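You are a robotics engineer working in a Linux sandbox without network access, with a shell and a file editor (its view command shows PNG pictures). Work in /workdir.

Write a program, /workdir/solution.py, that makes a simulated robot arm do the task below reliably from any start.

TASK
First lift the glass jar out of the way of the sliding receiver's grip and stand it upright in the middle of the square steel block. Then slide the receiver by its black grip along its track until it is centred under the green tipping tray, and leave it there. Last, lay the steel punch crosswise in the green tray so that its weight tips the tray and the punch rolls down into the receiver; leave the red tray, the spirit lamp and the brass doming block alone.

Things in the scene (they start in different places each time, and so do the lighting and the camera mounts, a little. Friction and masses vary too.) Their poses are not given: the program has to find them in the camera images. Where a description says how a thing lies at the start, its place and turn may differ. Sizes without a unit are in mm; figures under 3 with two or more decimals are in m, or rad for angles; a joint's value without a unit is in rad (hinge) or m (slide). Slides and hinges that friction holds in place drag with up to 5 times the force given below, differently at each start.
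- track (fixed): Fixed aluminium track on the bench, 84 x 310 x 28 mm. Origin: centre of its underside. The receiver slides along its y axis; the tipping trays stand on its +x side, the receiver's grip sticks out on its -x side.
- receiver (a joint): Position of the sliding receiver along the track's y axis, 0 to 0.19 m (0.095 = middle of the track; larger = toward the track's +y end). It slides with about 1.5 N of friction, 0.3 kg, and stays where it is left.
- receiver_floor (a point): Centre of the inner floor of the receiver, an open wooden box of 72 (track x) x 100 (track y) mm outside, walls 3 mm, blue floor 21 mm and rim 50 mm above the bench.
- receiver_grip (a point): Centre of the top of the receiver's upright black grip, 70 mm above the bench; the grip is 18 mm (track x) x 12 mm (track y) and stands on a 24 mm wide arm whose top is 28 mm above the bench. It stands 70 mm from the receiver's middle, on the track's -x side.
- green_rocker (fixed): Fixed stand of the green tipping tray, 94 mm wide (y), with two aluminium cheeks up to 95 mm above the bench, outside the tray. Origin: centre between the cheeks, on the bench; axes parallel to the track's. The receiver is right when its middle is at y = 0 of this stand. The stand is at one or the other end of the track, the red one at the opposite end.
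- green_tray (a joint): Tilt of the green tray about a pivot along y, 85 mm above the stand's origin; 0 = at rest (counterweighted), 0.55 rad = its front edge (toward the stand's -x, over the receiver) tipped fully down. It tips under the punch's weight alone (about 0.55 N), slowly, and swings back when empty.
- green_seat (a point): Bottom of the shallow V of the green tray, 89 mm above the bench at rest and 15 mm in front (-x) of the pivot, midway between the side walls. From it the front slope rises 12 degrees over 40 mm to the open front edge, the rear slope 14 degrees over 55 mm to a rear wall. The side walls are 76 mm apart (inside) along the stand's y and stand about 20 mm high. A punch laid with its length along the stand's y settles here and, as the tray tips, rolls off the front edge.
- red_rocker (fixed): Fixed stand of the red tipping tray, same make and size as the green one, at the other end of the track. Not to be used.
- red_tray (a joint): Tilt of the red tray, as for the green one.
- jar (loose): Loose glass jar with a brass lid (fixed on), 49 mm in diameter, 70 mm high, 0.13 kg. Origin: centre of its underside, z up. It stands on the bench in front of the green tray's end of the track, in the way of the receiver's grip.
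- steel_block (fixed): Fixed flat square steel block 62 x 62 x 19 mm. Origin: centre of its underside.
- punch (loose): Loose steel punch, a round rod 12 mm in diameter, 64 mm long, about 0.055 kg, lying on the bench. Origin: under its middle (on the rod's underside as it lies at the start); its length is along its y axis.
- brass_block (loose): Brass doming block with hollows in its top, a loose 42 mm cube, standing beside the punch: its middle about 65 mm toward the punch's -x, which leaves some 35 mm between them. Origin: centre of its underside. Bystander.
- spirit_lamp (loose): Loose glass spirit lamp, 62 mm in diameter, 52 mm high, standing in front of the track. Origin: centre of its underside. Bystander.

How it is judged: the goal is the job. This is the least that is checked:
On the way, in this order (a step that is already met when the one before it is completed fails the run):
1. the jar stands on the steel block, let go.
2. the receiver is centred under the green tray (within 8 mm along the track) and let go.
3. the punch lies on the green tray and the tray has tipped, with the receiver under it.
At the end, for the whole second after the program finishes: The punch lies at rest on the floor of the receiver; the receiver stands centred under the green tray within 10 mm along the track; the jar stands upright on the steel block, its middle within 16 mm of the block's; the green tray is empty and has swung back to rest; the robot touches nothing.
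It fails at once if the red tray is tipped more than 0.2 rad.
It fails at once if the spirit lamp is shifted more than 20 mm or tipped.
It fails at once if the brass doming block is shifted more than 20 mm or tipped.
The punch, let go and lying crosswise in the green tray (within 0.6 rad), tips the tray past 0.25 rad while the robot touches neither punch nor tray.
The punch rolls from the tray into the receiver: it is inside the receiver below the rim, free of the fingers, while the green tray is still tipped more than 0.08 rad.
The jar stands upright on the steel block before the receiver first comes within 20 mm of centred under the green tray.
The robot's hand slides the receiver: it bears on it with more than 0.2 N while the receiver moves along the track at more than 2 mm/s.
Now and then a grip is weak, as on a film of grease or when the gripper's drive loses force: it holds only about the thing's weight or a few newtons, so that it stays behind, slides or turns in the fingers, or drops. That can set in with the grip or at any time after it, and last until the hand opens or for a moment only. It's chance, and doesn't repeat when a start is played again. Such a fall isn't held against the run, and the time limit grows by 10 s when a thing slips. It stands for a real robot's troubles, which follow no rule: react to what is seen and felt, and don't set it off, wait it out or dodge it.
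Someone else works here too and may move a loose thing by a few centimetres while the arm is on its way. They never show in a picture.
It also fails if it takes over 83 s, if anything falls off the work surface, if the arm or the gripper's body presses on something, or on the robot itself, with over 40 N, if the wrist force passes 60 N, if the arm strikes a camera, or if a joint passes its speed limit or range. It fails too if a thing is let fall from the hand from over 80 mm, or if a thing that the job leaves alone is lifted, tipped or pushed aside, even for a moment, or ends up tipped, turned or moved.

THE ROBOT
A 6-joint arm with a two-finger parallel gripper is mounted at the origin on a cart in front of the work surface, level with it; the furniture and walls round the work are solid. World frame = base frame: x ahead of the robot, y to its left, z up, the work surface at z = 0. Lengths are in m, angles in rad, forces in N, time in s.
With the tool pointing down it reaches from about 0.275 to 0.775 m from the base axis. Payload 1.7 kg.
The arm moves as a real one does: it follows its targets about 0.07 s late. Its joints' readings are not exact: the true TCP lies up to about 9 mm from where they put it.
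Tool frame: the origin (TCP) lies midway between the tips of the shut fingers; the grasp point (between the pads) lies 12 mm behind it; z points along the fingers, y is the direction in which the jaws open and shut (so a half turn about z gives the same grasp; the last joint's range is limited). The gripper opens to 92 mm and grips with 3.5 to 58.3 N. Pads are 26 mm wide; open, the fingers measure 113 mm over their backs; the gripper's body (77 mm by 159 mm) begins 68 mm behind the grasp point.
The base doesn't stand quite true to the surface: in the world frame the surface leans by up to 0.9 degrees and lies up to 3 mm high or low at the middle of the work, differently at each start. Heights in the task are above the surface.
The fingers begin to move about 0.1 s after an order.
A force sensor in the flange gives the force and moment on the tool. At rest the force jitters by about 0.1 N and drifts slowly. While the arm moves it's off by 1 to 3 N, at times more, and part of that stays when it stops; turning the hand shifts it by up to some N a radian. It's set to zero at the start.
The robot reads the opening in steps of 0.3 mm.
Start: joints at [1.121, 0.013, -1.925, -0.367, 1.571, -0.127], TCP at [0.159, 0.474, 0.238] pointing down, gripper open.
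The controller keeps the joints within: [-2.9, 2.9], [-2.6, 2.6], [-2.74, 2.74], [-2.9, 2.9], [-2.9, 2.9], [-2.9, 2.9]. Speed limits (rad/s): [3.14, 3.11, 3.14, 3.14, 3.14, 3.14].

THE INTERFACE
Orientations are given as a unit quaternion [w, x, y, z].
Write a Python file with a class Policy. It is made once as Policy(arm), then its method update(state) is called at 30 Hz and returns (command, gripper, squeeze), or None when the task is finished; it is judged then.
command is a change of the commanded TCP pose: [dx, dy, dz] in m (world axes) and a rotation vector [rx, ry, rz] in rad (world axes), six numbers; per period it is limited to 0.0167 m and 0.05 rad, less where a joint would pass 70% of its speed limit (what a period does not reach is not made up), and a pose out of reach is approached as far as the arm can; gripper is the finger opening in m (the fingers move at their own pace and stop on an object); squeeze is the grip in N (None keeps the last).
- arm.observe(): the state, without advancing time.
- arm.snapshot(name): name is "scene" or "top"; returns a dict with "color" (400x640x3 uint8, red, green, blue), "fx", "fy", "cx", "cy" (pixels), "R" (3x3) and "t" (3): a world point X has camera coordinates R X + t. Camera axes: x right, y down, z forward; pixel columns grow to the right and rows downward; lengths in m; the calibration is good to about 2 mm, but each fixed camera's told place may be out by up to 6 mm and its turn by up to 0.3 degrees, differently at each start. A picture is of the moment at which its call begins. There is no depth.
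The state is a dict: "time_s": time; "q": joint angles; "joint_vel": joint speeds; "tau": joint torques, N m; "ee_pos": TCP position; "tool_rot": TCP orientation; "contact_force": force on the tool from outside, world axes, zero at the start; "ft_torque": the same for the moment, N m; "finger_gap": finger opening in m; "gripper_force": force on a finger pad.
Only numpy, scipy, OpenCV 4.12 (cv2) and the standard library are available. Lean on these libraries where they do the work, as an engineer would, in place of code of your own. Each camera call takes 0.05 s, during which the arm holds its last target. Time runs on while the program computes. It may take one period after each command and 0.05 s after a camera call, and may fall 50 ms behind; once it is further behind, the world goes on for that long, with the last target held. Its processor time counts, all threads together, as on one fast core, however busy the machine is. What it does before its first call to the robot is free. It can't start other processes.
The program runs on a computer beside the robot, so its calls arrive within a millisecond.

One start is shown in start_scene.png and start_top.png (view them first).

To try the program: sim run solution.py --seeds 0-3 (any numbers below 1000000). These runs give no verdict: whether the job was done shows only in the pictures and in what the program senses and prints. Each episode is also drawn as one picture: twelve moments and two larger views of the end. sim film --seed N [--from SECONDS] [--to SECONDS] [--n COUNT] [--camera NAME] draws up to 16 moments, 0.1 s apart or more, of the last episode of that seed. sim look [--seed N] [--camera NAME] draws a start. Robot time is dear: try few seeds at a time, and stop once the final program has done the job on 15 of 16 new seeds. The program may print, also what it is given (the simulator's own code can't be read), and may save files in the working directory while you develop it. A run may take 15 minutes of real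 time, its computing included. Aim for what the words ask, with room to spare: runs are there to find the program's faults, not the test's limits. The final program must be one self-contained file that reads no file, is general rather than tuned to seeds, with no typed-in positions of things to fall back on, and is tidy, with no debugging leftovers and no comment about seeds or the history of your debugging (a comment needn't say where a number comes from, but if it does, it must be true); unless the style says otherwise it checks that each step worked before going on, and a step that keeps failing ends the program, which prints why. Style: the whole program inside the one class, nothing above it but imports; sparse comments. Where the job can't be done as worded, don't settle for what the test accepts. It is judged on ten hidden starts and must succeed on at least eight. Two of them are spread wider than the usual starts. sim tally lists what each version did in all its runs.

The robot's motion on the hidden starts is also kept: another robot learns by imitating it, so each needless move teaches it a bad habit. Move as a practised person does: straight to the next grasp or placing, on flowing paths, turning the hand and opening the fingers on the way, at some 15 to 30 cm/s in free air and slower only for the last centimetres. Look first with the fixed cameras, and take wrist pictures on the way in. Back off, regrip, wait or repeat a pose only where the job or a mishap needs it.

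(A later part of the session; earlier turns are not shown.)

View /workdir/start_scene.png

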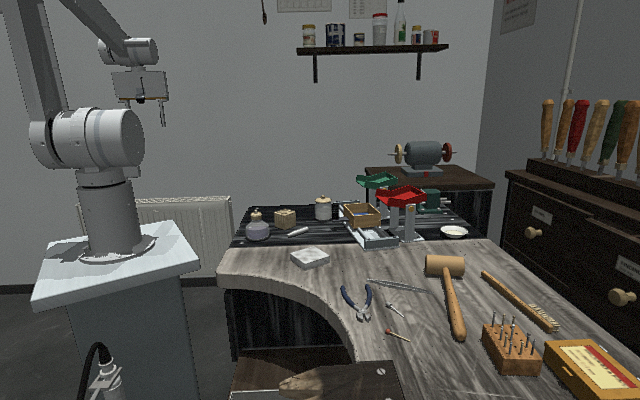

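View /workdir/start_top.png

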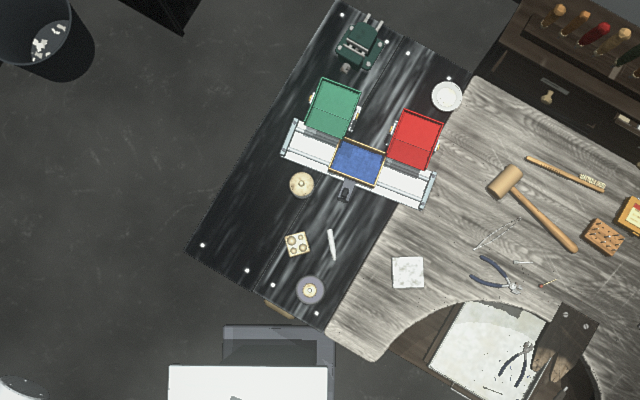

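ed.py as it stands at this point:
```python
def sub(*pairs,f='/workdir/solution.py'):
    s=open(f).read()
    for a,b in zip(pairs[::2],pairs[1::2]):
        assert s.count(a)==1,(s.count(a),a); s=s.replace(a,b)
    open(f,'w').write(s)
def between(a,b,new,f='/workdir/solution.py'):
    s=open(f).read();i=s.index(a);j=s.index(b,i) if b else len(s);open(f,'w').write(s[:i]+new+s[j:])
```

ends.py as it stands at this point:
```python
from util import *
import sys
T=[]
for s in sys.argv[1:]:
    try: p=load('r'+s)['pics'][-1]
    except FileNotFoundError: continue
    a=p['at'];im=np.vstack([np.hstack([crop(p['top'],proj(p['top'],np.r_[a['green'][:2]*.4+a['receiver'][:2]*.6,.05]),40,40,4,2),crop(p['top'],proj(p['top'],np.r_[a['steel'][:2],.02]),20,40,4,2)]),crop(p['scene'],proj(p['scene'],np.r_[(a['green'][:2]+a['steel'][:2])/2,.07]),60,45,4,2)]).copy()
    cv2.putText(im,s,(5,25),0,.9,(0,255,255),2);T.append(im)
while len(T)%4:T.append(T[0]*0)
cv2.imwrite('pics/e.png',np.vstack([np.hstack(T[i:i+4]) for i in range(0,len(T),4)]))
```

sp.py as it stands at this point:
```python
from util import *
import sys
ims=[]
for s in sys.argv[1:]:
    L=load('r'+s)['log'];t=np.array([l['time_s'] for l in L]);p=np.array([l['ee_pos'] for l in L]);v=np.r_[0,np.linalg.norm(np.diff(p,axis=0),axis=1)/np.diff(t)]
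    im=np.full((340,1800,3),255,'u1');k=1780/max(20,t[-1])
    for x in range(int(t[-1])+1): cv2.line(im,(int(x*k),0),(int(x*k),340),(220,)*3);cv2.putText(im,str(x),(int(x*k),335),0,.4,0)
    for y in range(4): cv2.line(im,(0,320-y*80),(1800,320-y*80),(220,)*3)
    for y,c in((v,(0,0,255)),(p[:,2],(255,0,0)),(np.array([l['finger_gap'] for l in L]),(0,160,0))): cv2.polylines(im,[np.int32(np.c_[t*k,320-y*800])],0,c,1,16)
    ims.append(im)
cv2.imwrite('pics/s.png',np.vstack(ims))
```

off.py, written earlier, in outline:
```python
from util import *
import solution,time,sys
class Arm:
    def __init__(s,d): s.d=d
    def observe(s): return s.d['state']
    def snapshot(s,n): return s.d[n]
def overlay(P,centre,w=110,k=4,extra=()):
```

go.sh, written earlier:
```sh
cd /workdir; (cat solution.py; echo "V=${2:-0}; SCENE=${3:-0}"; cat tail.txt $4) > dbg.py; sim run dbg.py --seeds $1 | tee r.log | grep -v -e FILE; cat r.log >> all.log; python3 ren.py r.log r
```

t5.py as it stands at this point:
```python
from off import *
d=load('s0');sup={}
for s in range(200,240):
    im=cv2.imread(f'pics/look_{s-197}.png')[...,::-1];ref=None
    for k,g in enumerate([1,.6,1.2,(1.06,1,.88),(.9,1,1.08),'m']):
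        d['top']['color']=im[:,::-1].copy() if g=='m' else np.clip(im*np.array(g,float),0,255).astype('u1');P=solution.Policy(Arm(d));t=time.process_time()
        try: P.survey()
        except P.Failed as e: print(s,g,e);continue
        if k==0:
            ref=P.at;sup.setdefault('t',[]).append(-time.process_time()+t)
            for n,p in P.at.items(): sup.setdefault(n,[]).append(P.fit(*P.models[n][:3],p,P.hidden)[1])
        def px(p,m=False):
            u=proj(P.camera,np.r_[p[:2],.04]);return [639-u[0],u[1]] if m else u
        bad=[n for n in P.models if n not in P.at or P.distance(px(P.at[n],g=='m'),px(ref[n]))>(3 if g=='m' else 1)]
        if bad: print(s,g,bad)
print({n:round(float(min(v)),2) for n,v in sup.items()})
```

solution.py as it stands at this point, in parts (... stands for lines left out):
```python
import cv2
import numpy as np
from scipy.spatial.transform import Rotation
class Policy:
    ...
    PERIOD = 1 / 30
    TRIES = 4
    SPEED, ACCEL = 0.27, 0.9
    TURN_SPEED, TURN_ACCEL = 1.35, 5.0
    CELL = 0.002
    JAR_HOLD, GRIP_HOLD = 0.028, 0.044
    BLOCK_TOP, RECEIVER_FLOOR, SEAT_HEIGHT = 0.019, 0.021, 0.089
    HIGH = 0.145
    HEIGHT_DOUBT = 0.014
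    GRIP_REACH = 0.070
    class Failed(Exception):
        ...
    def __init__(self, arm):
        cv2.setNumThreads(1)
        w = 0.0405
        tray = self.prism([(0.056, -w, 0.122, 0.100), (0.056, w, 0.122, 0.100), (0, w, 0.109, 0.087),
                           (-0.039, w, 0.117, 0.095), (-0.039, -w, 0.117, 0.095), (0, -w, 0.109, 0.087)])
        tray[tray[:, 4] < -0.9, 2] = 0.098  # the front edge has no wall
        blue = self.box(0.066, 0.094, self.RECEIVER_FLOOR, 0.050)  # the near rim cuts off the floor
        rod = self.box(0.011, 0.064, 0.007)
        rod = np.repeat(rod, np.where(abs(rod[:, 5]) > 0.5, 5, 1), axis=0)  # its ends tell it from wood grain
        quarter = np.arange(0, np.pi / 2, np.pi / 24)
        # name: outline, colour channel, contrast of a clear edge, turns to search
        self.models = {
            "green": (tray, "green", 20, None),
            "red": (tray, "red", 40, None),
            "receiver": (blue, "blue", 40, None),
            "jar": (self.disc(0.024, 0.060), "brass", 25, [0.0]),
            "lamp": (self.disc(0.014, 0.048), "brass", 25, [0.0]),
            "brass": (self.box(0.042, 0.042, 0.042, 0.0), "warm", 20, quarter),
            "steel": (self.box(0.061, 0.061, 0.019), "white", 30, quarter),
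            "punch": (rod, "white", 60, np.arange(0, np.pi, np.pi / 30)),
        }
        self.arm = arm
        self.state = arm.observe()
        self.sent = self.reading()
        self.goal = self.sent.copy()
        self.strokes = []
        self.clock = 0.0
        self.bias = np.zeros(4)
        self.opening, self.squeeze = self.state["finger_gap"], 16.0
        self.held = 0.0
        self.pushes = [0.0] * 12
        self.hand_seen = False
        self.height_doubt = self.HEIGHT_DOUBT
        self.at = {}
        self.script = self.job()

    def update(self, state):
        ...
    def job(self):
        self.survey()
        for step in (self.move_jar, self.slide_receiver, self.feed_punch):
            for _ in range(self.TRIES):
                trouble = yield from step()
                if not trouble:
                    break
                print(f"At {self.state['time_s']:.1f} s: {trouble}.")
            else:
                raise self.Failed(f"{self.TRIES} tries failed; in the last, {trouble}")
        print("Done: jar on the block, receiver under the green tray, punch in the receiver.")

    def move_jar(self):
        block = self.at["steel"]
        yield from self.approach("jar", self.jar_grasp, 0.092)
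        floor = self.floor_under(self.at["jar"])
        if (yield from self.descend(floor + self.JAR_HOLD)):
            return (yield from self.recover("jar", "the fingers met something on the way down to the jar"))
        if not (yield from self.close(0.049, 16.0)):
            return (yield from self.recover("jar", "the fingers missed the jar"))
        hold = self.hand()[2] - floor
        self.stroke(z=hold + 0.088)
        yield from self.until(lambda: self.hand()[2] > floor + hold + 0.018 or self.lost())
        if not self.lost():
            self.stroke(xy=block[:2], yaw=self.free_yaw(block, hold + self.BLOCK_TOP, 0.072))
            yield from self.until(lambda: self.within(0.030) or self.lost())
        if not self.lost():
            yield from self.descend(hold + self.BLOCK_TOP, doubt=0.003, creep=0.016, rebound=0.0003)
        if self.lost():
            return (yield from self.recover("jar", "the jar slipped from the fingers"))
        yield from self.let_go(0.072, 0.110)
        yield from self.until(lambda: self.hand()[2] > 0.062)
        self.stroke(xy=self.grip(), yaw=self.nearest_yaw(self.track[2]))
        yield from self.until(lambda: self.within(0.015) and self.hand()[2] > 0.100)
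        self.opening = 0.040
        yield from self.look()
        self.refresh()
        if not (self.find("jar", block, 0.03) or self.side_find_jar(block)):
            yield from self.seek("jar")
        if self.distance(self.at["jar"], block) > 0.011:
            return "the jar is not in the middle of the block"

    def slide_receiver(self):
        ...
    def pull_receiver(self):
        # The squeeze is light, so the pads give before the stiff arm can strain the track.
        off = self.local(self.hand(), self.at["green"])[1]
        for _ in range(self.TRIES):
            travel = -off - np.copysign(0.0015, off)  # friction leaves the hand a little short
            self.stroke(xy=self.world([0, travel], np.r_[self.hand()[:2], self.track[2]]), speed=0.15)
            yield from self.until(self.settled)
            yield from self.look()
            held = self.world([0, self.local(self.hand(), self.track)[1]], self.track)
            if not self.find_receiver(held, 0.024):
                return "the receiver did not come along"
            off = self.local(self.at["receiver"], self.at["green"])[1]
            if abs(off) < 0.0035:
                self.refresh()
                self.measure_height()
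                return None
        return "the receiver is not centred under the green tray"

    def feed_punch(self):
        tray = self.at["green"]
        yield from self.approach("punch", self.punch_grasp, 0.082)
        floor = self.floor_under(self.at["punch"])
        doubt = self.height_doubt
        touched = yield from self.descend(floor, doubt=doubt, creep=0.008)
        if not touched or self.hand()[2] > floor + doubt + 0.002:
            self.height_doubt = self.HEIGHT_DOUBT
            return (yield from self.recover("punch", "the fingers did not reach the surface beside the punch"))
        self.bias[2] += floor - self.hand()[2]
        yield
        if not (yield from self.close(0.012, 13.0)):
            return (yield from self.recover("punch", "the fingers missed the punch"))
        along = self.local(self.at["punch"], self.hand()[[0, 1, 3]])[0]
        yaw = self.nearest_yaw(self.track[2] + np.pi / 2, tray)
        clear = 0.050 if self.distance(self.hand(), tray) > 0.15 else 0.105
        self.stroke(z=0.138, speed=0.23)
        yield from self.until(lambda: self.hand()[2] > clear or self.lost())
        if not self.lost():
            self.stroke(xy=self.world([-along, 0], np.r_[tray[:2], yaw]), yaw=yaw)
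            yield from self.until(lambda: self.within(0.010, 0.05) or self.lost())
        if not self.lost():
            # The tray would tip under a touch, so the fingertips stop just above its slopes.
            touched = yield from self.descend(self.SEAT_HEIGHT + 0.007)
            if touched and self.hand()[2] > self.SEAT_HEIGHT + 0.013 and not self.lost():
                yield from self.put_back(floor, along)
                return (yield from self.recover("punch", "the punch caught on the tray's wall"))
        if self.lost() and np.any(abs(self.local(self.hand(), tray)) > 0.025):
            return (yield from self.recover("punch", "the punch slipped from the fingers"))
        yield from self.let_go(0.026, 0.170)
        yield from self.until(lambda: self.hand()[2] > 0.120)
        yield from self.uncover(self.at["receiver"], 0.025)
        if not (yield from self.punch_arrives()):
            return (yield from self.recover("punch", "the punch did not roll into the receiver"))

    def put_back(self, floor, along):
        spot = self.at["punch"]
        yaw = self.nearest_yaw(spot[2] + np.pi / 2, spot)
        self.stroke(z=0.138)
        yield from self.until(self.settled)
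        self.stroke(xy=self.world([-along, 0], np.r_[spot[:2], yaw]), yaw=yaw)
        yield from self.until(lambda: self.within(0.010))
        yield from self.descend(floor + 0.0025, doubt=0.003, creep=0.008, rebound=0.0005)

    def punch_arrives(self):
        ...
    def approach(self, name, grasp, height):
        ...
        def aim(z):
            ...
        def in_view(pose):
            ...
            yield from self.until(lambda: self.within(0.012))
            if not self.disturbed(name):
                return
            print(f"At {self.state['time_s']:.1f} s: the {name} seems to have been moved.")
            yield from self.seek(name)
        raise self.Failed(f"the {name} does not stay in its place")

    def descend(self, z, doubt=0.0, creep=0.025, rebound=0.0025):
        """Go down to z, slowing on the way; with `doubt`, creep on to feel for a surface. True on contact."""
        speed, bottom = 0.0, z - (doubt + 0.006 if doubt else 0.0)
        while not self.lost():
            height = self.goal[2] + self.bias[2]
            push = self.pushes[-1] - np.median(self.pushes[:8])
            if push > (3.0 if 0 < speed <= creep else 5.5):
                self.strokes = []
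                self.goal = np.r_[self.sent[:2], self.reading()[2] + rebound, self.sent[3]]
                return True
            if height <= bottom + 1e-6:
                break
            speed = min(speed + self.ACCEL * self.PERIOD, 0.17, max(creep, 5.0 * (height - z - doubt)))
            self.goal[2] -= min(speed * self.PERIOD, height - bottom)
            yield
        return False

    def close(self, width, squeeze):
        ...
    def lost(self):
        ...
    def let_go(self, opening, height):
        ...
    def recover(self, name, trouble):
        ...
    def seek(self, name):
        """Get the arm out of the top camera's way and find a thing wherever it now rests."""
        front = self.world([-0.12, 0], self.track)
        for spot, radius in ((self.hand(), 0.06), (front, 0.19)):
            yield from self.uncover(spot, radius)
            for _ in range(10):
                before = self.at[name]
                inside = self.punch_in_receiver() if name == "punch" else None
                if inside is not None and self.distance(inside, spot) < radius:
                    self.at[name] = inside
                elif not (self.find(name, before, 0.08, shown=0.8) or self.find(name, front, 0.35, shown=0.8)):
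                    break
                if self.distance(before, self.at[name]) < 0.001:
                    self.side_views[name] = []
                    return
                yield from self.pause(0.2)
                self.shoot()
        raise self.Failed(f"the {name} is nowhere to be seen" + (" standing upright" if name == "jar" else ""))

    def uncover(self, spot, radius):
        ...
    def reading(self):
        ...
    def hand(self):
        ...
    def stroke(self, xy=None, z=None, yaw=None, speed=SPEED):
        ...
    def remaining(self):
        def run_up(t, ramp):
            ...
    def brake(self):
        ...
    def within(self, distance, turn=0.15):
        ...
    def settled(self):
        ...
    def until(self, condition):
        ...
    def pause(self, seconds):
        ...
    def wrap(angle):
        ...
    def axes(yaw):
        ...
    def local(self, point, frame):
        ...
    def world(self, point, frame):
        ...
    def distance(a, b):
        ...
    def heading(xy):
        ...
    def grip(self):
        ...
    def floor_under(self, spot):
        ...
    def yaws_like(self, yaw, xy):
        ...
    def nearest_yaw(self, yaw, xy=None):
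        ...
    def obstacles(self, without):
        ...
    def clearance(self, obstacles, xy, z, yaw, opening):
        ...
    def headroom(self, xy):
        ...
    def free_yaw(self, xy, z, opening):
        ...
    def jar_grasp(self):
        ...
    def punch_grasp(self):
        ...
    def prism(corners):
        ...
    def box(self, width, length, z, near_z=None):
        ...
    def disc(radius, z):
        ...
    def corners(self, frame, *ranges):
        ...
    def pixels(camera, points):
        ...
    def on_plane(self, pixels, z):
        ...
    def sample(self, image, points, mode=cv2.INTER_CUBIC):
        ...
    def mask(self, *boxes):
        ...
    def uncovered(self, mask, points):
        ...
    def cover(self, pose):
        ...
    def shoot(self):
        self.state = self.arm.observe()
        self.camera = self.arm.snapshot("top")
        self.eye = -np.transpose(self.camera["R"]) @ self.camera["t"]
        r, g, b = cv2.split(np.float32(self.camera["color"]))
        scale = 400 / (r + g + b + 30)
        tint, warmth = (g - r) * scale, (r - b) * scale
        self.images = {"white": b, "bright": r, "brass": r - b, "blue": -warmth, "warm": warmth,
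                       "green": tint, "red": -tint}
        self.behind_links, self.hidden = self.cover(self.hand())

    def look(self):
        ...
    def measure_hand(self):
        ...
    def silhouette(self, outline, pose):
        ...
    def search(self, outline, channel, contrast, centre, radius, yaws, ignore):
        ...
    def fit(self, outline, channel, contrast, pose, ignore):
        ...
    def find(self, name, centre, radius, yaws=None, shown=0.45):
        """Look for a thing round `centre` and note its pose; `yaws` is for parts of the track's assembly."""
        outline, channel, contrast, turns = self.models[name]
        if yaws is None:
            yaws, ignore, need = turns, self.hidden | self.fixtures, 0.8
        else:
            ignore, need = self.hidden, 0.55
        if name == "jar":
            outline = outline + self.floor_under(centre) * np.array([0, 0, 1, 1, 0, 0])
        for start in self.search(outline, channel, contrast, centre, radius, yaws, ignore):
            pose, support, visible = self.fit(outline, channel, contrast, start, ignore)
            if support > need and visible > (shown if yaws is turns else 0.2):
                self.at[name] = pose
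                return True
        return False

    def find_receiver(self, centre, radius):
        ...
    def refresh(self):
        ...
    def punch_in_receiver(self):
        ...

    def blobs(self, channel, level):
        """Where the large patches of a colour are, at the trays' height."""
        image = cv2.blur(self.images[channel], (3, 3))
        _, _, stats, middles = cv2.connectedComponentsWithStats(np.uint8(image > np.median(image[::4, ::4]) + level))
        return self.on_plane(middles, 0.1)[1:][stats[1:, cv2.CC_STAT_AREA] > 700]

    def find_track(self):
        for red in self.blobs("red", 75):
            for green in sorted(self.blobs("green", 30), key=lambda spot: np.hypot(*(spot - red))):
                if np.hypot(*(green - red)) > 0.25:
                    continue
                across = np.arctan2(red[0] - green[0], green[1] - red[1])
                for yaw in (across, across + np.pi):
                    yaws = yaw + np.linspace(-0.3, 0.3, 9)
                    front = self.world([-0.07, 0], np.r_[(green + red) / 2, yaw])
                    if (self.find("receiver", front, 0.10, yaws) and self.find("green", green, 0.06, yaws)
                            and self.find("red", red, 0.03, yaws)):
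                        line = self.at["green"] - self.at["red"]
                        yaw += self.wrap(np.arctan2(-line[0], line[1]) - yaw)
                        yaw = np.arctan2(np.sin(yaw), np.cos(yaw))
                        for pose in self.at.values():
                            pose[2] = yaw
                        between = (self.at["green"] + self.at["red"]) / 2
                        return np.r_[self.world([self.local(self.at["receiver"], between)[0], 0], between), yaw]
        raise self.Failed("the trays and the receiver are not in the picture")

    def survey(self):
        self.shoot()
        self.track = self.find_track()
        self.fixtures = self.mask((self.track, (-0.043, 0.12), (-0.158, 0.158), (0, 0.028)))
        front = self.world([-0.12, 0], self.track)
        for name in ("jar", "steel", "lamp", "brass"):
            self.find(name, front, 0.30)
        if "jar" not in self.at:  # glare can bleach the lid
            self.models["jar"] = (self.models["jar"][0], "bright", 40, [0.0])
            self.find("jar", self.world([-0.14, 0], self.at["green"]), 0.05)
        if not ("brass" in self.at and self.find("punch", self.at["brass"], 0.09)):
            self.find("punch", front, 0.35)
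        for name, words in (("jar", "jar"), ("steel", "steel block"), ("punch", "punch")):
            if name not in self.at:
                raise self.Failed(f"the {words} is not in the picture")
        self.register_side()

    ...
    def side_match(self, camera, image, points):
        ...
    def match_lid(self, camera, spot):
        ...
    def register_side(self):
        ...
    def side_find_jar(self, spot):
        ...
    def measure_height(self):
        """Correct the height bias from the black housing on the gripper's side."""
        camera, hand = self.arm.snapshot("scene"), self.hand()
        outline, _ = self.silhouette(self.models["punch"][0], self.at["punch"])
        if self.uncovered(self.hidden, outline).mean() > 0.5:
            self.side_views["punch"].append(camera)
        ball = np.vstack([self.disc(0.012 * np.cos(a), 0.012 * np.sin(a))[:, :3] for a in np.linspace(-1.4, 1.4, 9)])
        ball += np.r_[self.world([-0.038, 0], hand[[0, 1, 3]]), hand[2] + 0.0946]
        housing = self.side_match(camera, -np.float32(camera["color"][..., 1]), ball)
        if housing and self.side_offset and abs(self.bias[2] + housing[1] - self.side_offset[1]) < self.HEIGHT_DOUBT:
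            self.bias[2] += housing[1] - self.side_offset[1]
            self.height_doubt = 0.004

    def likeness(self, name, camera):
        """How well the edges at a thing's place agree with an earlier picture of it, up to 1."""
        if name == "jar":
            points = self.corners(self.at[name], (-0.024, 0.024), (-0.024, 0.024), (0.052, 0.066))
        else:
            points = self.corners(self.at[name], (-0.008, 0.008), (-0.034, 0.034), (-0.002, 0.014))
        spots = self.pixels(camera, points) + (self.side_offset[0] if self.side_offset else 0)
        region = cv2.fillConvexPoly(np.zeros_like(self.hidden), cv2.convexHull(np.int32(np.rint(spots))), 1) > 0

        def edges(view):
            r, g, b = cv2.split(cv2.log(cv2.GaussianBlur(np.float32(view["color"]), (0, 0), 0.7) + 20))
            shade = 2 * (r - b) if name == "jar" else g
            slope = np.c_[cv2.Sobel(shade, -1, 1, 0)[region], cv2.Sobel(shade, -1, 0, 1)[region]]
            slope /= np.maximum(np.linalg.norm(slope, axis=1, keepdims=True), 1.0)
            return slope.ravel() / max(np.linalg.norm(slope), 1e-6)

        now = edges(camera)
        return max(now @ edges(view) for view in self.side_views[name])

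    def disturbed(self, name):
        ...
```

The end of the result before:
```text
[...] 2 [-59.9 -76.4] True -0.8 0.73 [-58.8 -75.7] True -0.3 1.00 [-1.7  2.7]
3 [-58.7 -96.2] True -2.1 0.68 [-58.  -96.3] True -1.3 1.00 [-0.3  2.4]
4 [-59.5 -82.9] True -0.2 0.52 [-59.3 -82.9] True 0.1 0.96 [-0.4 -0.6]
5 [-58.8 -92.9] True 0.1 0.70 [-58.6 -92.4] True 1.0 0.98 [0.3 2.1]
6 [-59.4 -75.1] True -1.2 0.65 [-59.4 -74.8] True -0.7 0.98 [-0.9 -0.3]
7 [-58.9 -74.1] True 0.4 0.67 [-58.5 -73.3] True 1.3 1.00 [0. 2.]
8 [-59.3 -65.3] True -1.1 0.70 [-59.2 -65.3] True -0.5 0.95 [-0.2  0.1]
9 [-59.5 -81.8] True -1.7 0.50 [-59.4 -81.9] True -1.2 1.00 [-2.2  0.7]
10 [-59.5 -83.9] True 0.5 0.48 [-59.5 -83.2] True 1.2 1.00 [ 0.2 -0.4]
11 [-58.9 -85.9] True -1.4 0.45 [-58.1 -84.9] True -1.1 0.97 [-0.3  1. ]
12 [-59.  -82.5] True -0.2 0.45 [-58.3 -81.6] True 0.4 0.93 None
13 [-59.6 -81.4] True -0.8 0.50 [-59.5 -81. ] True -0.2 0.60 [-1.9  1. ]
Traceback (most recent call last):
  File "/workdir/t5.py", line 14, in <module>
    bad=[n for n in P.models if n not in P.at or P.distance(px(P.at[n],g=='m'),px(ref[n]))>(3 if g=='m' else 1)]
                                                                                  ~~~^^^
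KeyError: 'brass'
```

```bash
cd /workdir; python3 - <<'E'
from ed import *
between('    def descend','    def close','''    def descend(self, z, slow=0.0, creep=0.025, rebound=0.002):
        """Go down to z, slowing on the way and creeping the last `slow` metres; stops, true, on contact."""
        speed, lag = 0.0, 4 if slow else 0
        while lag >= 0 and not self.lost():
            if self.pushes[-1] - np.median(self.pushes[:8]) > (3.0 if 0 < speed <= creep else 5.5):
                self.strokes = []
                self.goal = np.r_[self.sent[:2], self.reading()[2] + rebound, self.sent[3]]
                return True
            left = max(self.goal[2] + self.bias[2] - z, 0.0)
            speed = min(speed + self.ACCEL * self.PERIOD, 0.17, max(creep, 5.5 * (left - slow)))
            self.goal[2] -= min(speed * self.PERIOD, left)
            if left <= speed * self.PERIOD:
                lag -= 1
            yield
        return False

''')
between('        doubt = self.height_doubt','        if not (yield from self.close(0.012, 13','''        if self.height_seen:
            touched = yield from self.descend(floor + 0.0012, slow=0.002, creep=0.007)
        else:
            touched = yield from self.descend(floor - self.height_doubt, slow=2 * self.height_doubt, creep=0.007)
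        self.height_seen = False  # another try would feel for the surface
        if abs(self.hand()[2] - floor) > self.height_doubt - 0.001:
            self.height_doubt = self.HEIGHT_DOUBT
            return (yield from self.recover("punch", "the fingers did not find the surface beside the punch"))
        if touched:
            self.bias[2] += floor - self.hand()[2]
            yield
''')
sub('self.descend(hold + self.BLOCK_TOP, doubt=0.003, creep=0.016','self.descend(hold + self.BLOCK_TOP - 0.010, slow=0.012, creep=0.016',
'floor + 0.0025, doubt=0.003, creep=0.008','floor - 0.003, slow=0.009, creep=0.007','self.height_doubt = 0.004','self.height_seen, self.height_doubt = True, 0.007',
'self.hand_seen = False','self.hand_seen = self.height_seen = False','self.hidden, 0.55','self.hidden, 0.5',
'''        off = self.local(self.hand(), self.at["green"])[1]''','''        off = self.local(self.goal + self.bias, self.at["green"])[1]''',
'copysign(0.0015','copysign(0.002','np.r_[self.hand()[:2], self.track[2]]), speed','np.r_[(self.goal + self.bias)[:2], self.track[2]]), speed',
'self.fixtures, 0.8','self.fixtures, 0.62 if name == "brass" else 0.8')
sub("n not in P.at or","n not in P.at or n not in ref or",f='t5.py')
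E
OMP_NUM_THREADS=1 python3 t5.py
cat > fault.txt <<'E'

Dbg = Policy
class Policy(Dbg):
    """Test harness: injects one fault per object to exercise the recoveries."""
    def __init__(s,arm):
        super().__init__(arm); s.done=set(); s.until_t=0
    def update(s,st):
        r=super().update(st)
        if r is None: return r
        if not hasattr(s,'mode'): s.mode=MODES.get(int(abs(s.pics[0]['top']['t'][0])*1e9%1e6)); print('mode',s.mode)
        h=s.hand(); step=s.script.gi_yieldfrom.gi_code.co_name
        if s.held and step not in s.done:
            if step=='move_jar': hit={'early':h[2]>.034,'late':s.distance(h,s.at['steel'])<.006 and h[2]<.08,'mid':s.distance(h,s.at['jar'])>.003 and h[2]>.07,'wall':False}[s.mode]
            elif step=='feed_punch':
                hit={'early':h[2]>.02,'late':s.distance(h,s.at['green'])<.012,'mid':h[2]>.10,'wall':False}[s.mode]
                if s.mode=='wall': s.done.add(step); s.shift=s.world([0,.014],np.r_[0,0,s.track[2]]); s.bias[:2]+=s.shift
            else: hit=False
            if hit: s.done.add(step); s.until_t=st['time_s']+.2; s.wide=st['finger_gap']+.004; print('drop at',st['time_s'],h*1e3)
        if 'put_back' in s.where() and hasattr(s,'shift'): s.bias[:2]-=s.shift; del s.shift
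        if st['time_s']<s.until_t: return r[0],s.wide,r[2]
        return r
MODES={252655:'early',406178:'late',763963:'mid',452845:'wall'}
E
bash go.sh 0-3 0 0 fault.txt; python3 ends.py 0 1 2 3; python3 sp.py 0 1 2 3
```

View /workdir/pics/e.png

```text
200 m the steel block is not in the picture
201 1 ['brass']
201 0.6 ['brass']
201 1.2 ['brass']
201 (1.06, 1, 0.88) ['brass']
201 (0.9, 1, 1.08) ['brass']
201 m the steel block is not in the picture
203 1.2 ['brass']
203 m the steel block is not in the picture
204 1 ['brass']
204 0.6 ['brass']
204 1.2 ['brass']
204 (1.06, 1, 0.88) ['brass']
204 (0.9, 1, 1.08) ['brass']
204 m ['brass']
205 1.2 ['lamp', 'brass']
205 (1.06, 1, 0.88) ['brass']
205 m the steel block is not in the picture
206 m the steel block is not in the picture
208 1.2 ['brass']
208 m the steel block is not in the picture
209 m the steel block is not in the picture
210 1.2 ['brass']
211 1.2 ['lamp']
218 m the steel block is not in the picture
221 1.2 ['brass']
221 (0.9, 1, 1.08) ['brass']
221 m ['brass']
225 1.2 ['brass']
225 m ['brass']
227 1 ['brass']
227 0.6 ['brass']
227 1.2 ['brass']
227 (1.06, 1, 0.88) ['brass']
227 (0.9, 1, 1.08) ['brass']
227 m ['brass']
230 1.2 ['brass']
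233 1.2 ['lamp']
234 1.2 the jar is not in the picture
235 m the steel block is not in the picture
236 1 ['brass']
236 0.6 ['brass']
236 1.2 ['brass']
236 (1.06, 1, 0.88) ['brass']
236 (0.9, 1, 1.08) ['brass']
236 m ['brass']
238 m the steel block is not in the picture
{'t': -1.19, 'receiver': 0.91, 'green': 0.78, 'red': 0.84, 'jar': 0.94, 'steel': 0.97, 'lamp': 1.0, 'brass': 0.93, 'punch': 0.89}
seed 0: ran (20.9 s, 0.83 s of it while the program computed)
  peaks (forces smoothed over 0.04 s; joint_speed as a share of its limit): {'wrist_N': 16.4, 'joint_speed': 0.6}
  printed:
    mode early
    drop at 4.65 [ 476.9 -121.7   38.4 -342.3]
    6.18  find jar True [-4.9 -0.4 -0. ]
    At 6.4 s: the jar slipped from the fingers.
    drop at 17.5667 [  533.3    10.2    21.2 -1277.6]
    At 19.4 s: the punch slipped from the fingers.
    Stopped: there is no room for the fingers beside the punch
    like 0.97, z28:-, z28:-, z37:touch 9.7, z44:-, like 0.97, z1:- | jar [-2.4 -1.8] recv 1.6
seed 1: ran (17.68 s, 0.38 s of it while the program computed)
  peaks (forces smoothed over 0.04 s; joint_speed as a share of its limit): {'wrist_N': 14.08, 'joint_speed': 0.39}
  printed:
    mode late
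    drop at 6.0667 [ 334.3 -306.6   75.2 -450.7]
    drop at 14.4833 [ 624.5 -151.8  140.1 1116.9]
    Done: jar on the block, receiver under the green tray, punch in the receiver.
    like 0.99, z28:-, z37:touch 16.4, z44:-, like 0.89, z1:-, z96:- | jar [-7.4  1. ] recv 2.7
seed 2: ran (8.4 s, 0.48 s of it while the program computed)
  peaks (forces smoothed over 0.04 s; joint_speed as a share of its limit): {'wrist_N': 3.05, 'joint_speed': 0.32}
  printed:
    mode mid
    drop at 4.8333 [ 474.  -101.4  101.  -314.1]
    Stopped: the jar is nowhere to be seen standing upright
    like 0.97, z28:- | jar [124.4 189.5] recv -75.7
seed 3: ran (29.27 s, 0.44 s of it while the program computed)
  peaks (forces smoothed over 0.04 s; joint_speed as a share of its limit): {'wrist_N': 27.11, 'joint_speed': 0.47}
  printed:
    mode wall
    At 20.5 s: the punch caught on the tray's wall.
    Done: jar on the block, receiver under the green tray, punch in the receiver.
    like 0.97, z28:-, z37:touch 7.2, z44:-, like 0.83, z1:-, z96:touch 6.6, z-3:touch 8.4, z-7:touch 5.6, z96:- | jar [-2.5 -3.2] recv 0.9
seed 0 drawn, picture: /workdir/pics/film_39_0.png
seed 1 drawn, picture: /workdir/pics/film_39_1.png
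seed 2 drawn, picture: /workdir/pics/film_39_2.png
seed 3 drawn, picture: /workdir/pics/film_39_3.png
4 run
```

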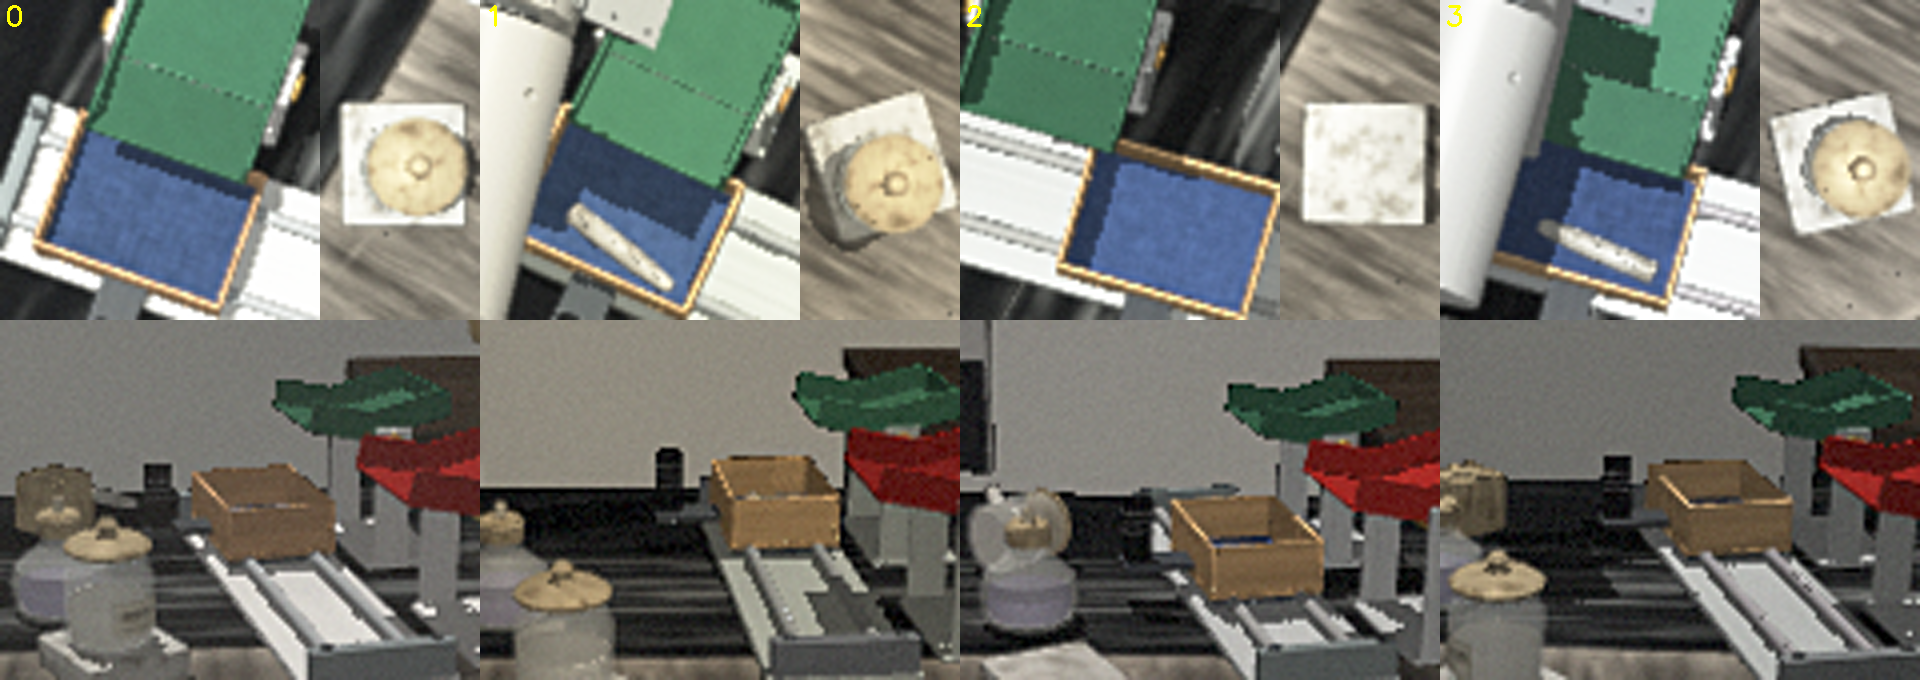

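```bash
cd /workdir; python3 - <<'E'
from off import *
ims=[]
for s in(0,2):
    d=load(f'r{s}')['pics'];A=Arm(dict(d[0],scene=d[-1]['scene']));P=solution.Policy(A);P.survey();A.d=d[-1];P.bias=d[-1]['bias'];P.shoot();P.at=d[-1]['at'];print(P.at);ims.append(overlay(P,[.48,-.08,0]))
cv2.imwrite('pics/a.png',np.hstack(ims))
d=load('s0')
for s in(201,204,227):
    d['top']['color']=cv2.imread(f'pics/look_{s-197}.png')[...,::-1].copy();P=solution.Policy(Arm(d));P.survey();o,ch,ct,t=P.models['brass']
    print([P.fit(o,ch,ct,x,P.fixtures) for x in P.search(o,ch,ct,P.world([-.12,0],P.track),.3,t,P.fixtures)])
E
```

View /workdir/pics/a.png

```text
{'receiver': array([ 0.559 , -0.1532, -0.3424]), 'green': array([ 0.6142, -0.1745, -0.3424]), 'red': array([ 0.5575, -0.3335, -0.3424]), 'jar': array([ 0.3745, -0.2719,  0.    ]), 'steel': array([ 0.3769, -0.2701,  0.0014]), 'lamp': array([ 0.3984, -0.1694, -0.    ]), 'brass': array([ 0.4722, -0.0168,  0.3388]), 'punch': array([ 0.3772, -0.2449,  1.5935])}
{'receiver': array([ 0.5322, -0.2014, -0.3138]), 'green': array([ 0.6116, -0.1476, -0.3138]), 'red': array([ 0.5601, -0.306 , -0.3138]), 'jar': array([ 0.4735, -0.098 ,  0.    ]), 'steel': array([ 0.3491, -0.2875, -0.0471]), 'lamp': array([ 0.3904, -0.1759,  0.    ]), 'punch': array([0.4703, 0.039 , 2.82  ])}
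[(array([ 0.4397,  0.0358, -0.0014]), np.float64(0.55), np.float64(1.0)), (array([ 0.504 , -0.0979,  0.946 ]), np.float64(0.5), np.float64(1.0)), (array([ 0.1676, -0.2973,  1.0173]), np.float64(0.45), np.float64(1.0))]
[(array([0.484 , 0.0415, 0.6599]), np.float64(0.475), np.float64(1.0)), (array([ 0.4857, -0.1166, -0.0714]), np.float64(0.475), np.float64(1.0)), (array([ 0.5257, -0.48  ,  0.5658]), np.float64(0.225), np.float64(1.0))]
[(array([0.3804, 0.0484, 0.3849]), np.float64(0.55), np.float64(1.0)), (array([ 0.4812, -0.0466, -0.0097]), np.float64(0.425), np.float64(1.0)), (array([ 0.1803, -0.3099,  1.0758]), np.float64(0.45), np.float64(1.0))]
```

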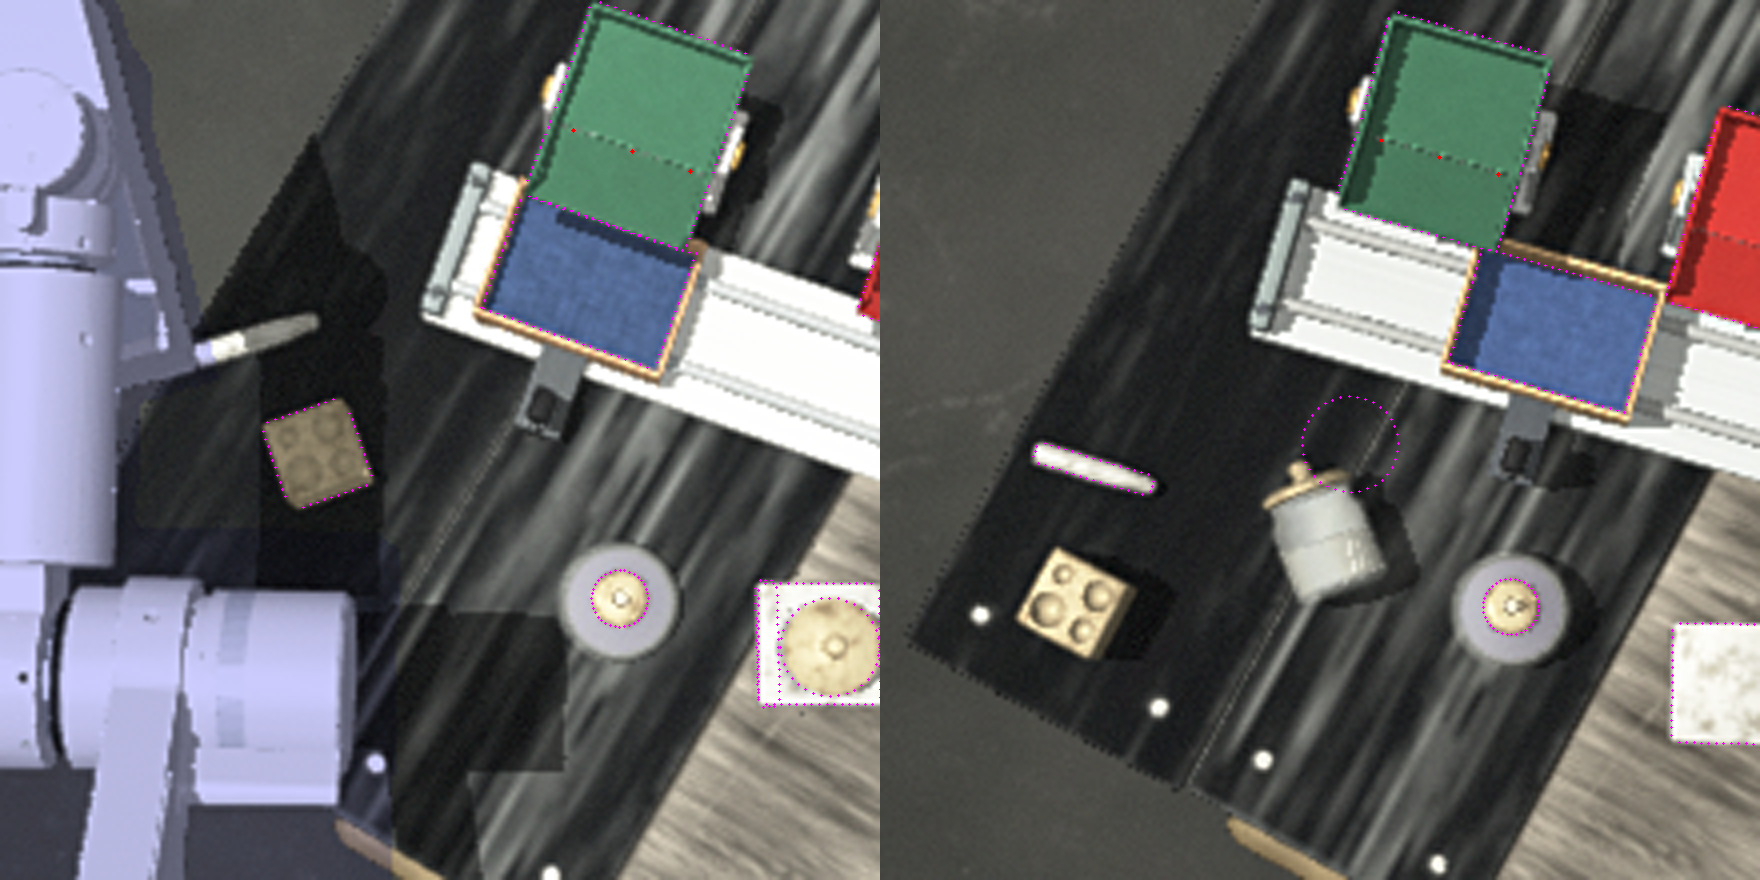

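```bash
cd /workdir; python3 - <<'E'
from ed import *
sub('0.042, 0.042, 0.042, 0.0), "warm", 20','0.042, 0.042, 0.042), "brass", 25','''        if "jar" not in self.at:  # glare can bleach the lid
            self.models["jar"] = (self.models["jar"][0], "bright", 40, [0.0])
            self.find("jar", self.world([-0.14, 0], self.at["green"]), 0.05)
''','','''        if name == "jar":
            outline = outline +''','''        if name == "punch" and "steel" in self.at:
            ignore = ignore | self.mask((self.at["steel"], (-0.033, 0.033), (-0.033, 0.033), (0, self.BLOCK_TOP)))
        if name == "jar":
            outline = outline +''','(self.hand(), 0.06)','(self.hand(), 0.075)','before, 0.08, shown=0.8','before, 0.08, shown=0.6')
between('        scale = 400','        self.behind_links, self.hidden =','''        scale = 400 / (r + g + b + 30)
        self.images = {"white": b, "brass": r - b,
                       "blue": (b - r) * scale, "green": (g - r) * scale, "red": (r - g) * scale}
''')
between('    def find_track','    def survey','''    def find_track(self):
        """Find both trays and the receiver, and from them the track's pose."""
        pairs = [(green, red) for green in self.blobs("green", 30) for red in self.blobs("red", 75)]
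        for green, red in sorted(pairs, key=lambda pair: self.distance(*pair)):
            middle = np.r_[(green + red) / 2, np.arctan2(red[0] - green[0], green[1] - red[1])]
            if not self.find("receiver", middle, 0.11, middle[2] + np.linspace(-0.3, 0.3, 9)):
                continue
            yaw = self.at["receiver"][2] + np.pi * (self.local(self.at["receiver"], middle)[0] > 0)
            if self.find("green", green, 0.06, [yaw]) and self.find("red", red, 0.04, [yaw]):
                line = self.at["green"] - self.at["red"]
                yaw += self.wrap(np.arctan2(-line[0], line[1]) - yaw)
                for pose in self.at.values():
                    pose[2] = yaw
                middle = (self.at["green"] + self.at["red"]) / 2
                return np.r_[self.world([self.local(self.at["receiver"], middle)[0], 0], middle), yaw]
        raise self.Failed("the trays and the receiver are not in the picture")

''')
sub("MODES={252655:'early',406178:'late',763963:'mid',452845:'wall'}",'''MODES={252655:'early',406178:'moved',763963:'recv'}
def survey(s):
    Base.survey(s)
    if MODES.get(int(abs(s.pics[0]['top']['t'][0])*1e9%1e6))=='moved':
        s.at['jar'][:2]+=[-.02,.025]; s.at['punch']+=[.025,.02,.3]
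        s.disturbed=lambda n,seen=set(): n=='punch' and n not in seen and not seen.add(n)
Policy.survey=survey''',"h[2]>.07,'wall':False}[s.mode]","h[2]>.07}.get(s.mode)","h[2]>.10,'wall':False}[s.mode]","h[2]>.10,'recv':s.distance(h,s.at['punch'])>.02}.get(s.mode)",f='fault.txt')
E
OMP_NUM_THREADS=1 python3 t5.py; bash go.sh 0-2 0 0 fault.txt; python3 ends.py 0 1 2
```

View /workdir/pics/e.png

```text
203 1.2 ['brass']
204 1.2 ['brass']
205 1.2 ['lamp']
207 1.2 ['brass']
207 (0.9, 1, 1.08) ['brass']
211 1.2 ['lamp', 'brass']
211 (1.06, 1, 0.88) ['brass']
211 (0.9, 1, 1.08) ['brass']
224 1.2 ['brass']
227 1.2 ['brass']
233 1.2 ['lamp', 'brass']
234 1.2 the jar is not in the picture
234 (0.9, 1, 1.08) ['brass']
235 1.2 ['brass']
237 1.2 ['brass']
237 (0.9, 1, 1.08) ['brass']
238 1.2 ['brass']
238 (0.9, 1, 1.08) ['brass']
{'t': -0.81, 'receiver': 0.91, 'green': 0.86, 'red': 0.84, 'jar': 0.94, 'steel': 0.97, 'lamp': 1.0, 'brass': 0.57, 'punch': 0.89}
seed 0: ran (27.07 s, 0.29 s of it while the program computed)
  peaks (forces smoothed over 0.04 s; joint_speed as a share of its limit): {'wrist_N': 17.79, 'joint_speed': 0.6}
  printed:
    mode early
    drop at 4.5083 [ 476.9 -121.8   38.4 -342.3]
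    6.08  find jar True [-4.8 -0.3  0. ]
    At 6.3 s: the jar slipped from the fingers.
    drop at 17.4917 [  533.3    10.3    21.2 -1274.1]
    18.79  find punch True [-0.6  8.8  8.1]
    At 19.0 s: the punch slipped from the fingers.
    Done: jar on the block, receiver under the green tray, punch in the receiver.
    like 0.96, z28:-, z28:-, z37:touch 8.9, z44:-, like 0.96, z1:-, z-7:touch 7.9, z96:- | jar [-2.8 -1.6] recv 1.5
seed 1: ran (19.48 s, 0.33 s of it while the program computed)
  peaks (forces smoothed over 0.04 s; joint_speed as a share of its limit): {'wrist_N': 14.11, 'joint_speed': 0.39}
  printed:
    mode moved
    2.73  find jar True [ 20.  -24.8   0. ]
    7.77  find punch True [ -25.1  -20.  -306.3]
    At 11.2 s: the punch seems to have been moved.
    Done: jar on the block, receiver under the green tray, punch in the receiver.
    z28:-, z37:touch 12.7, z44:-, z1:touch 0.6, z96:- | jar [-1.5 -0.5] recv 2.6
seed 2: ran (18.67 s, 1.11 s of it while the program computed)
  peaks (forces smoothed over 0.04 s; joint_speed as a share of its limit): {'wrist_N': 17.5, 'joint_speed': 0.38}
  printed:
    mode recv
    drop at 14.4083 [ 485.9   24.9  124.1 1259.7]
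    Stopped: the punch is nowhere to be seen
    like 0.96, z28:-, z37:touch 7.9, z44:-, like 0.99, z1:- | jar [-3.7 -2.8] recv 2.7
seed 0 drawn, picture: /workdir/pics/film_42_0.png
seed 1 drawn, picture: /workdir/pics/film_42_1.png
seed 2 drawn, picture: /workdir/pics/film_42_2.png
3 run
```

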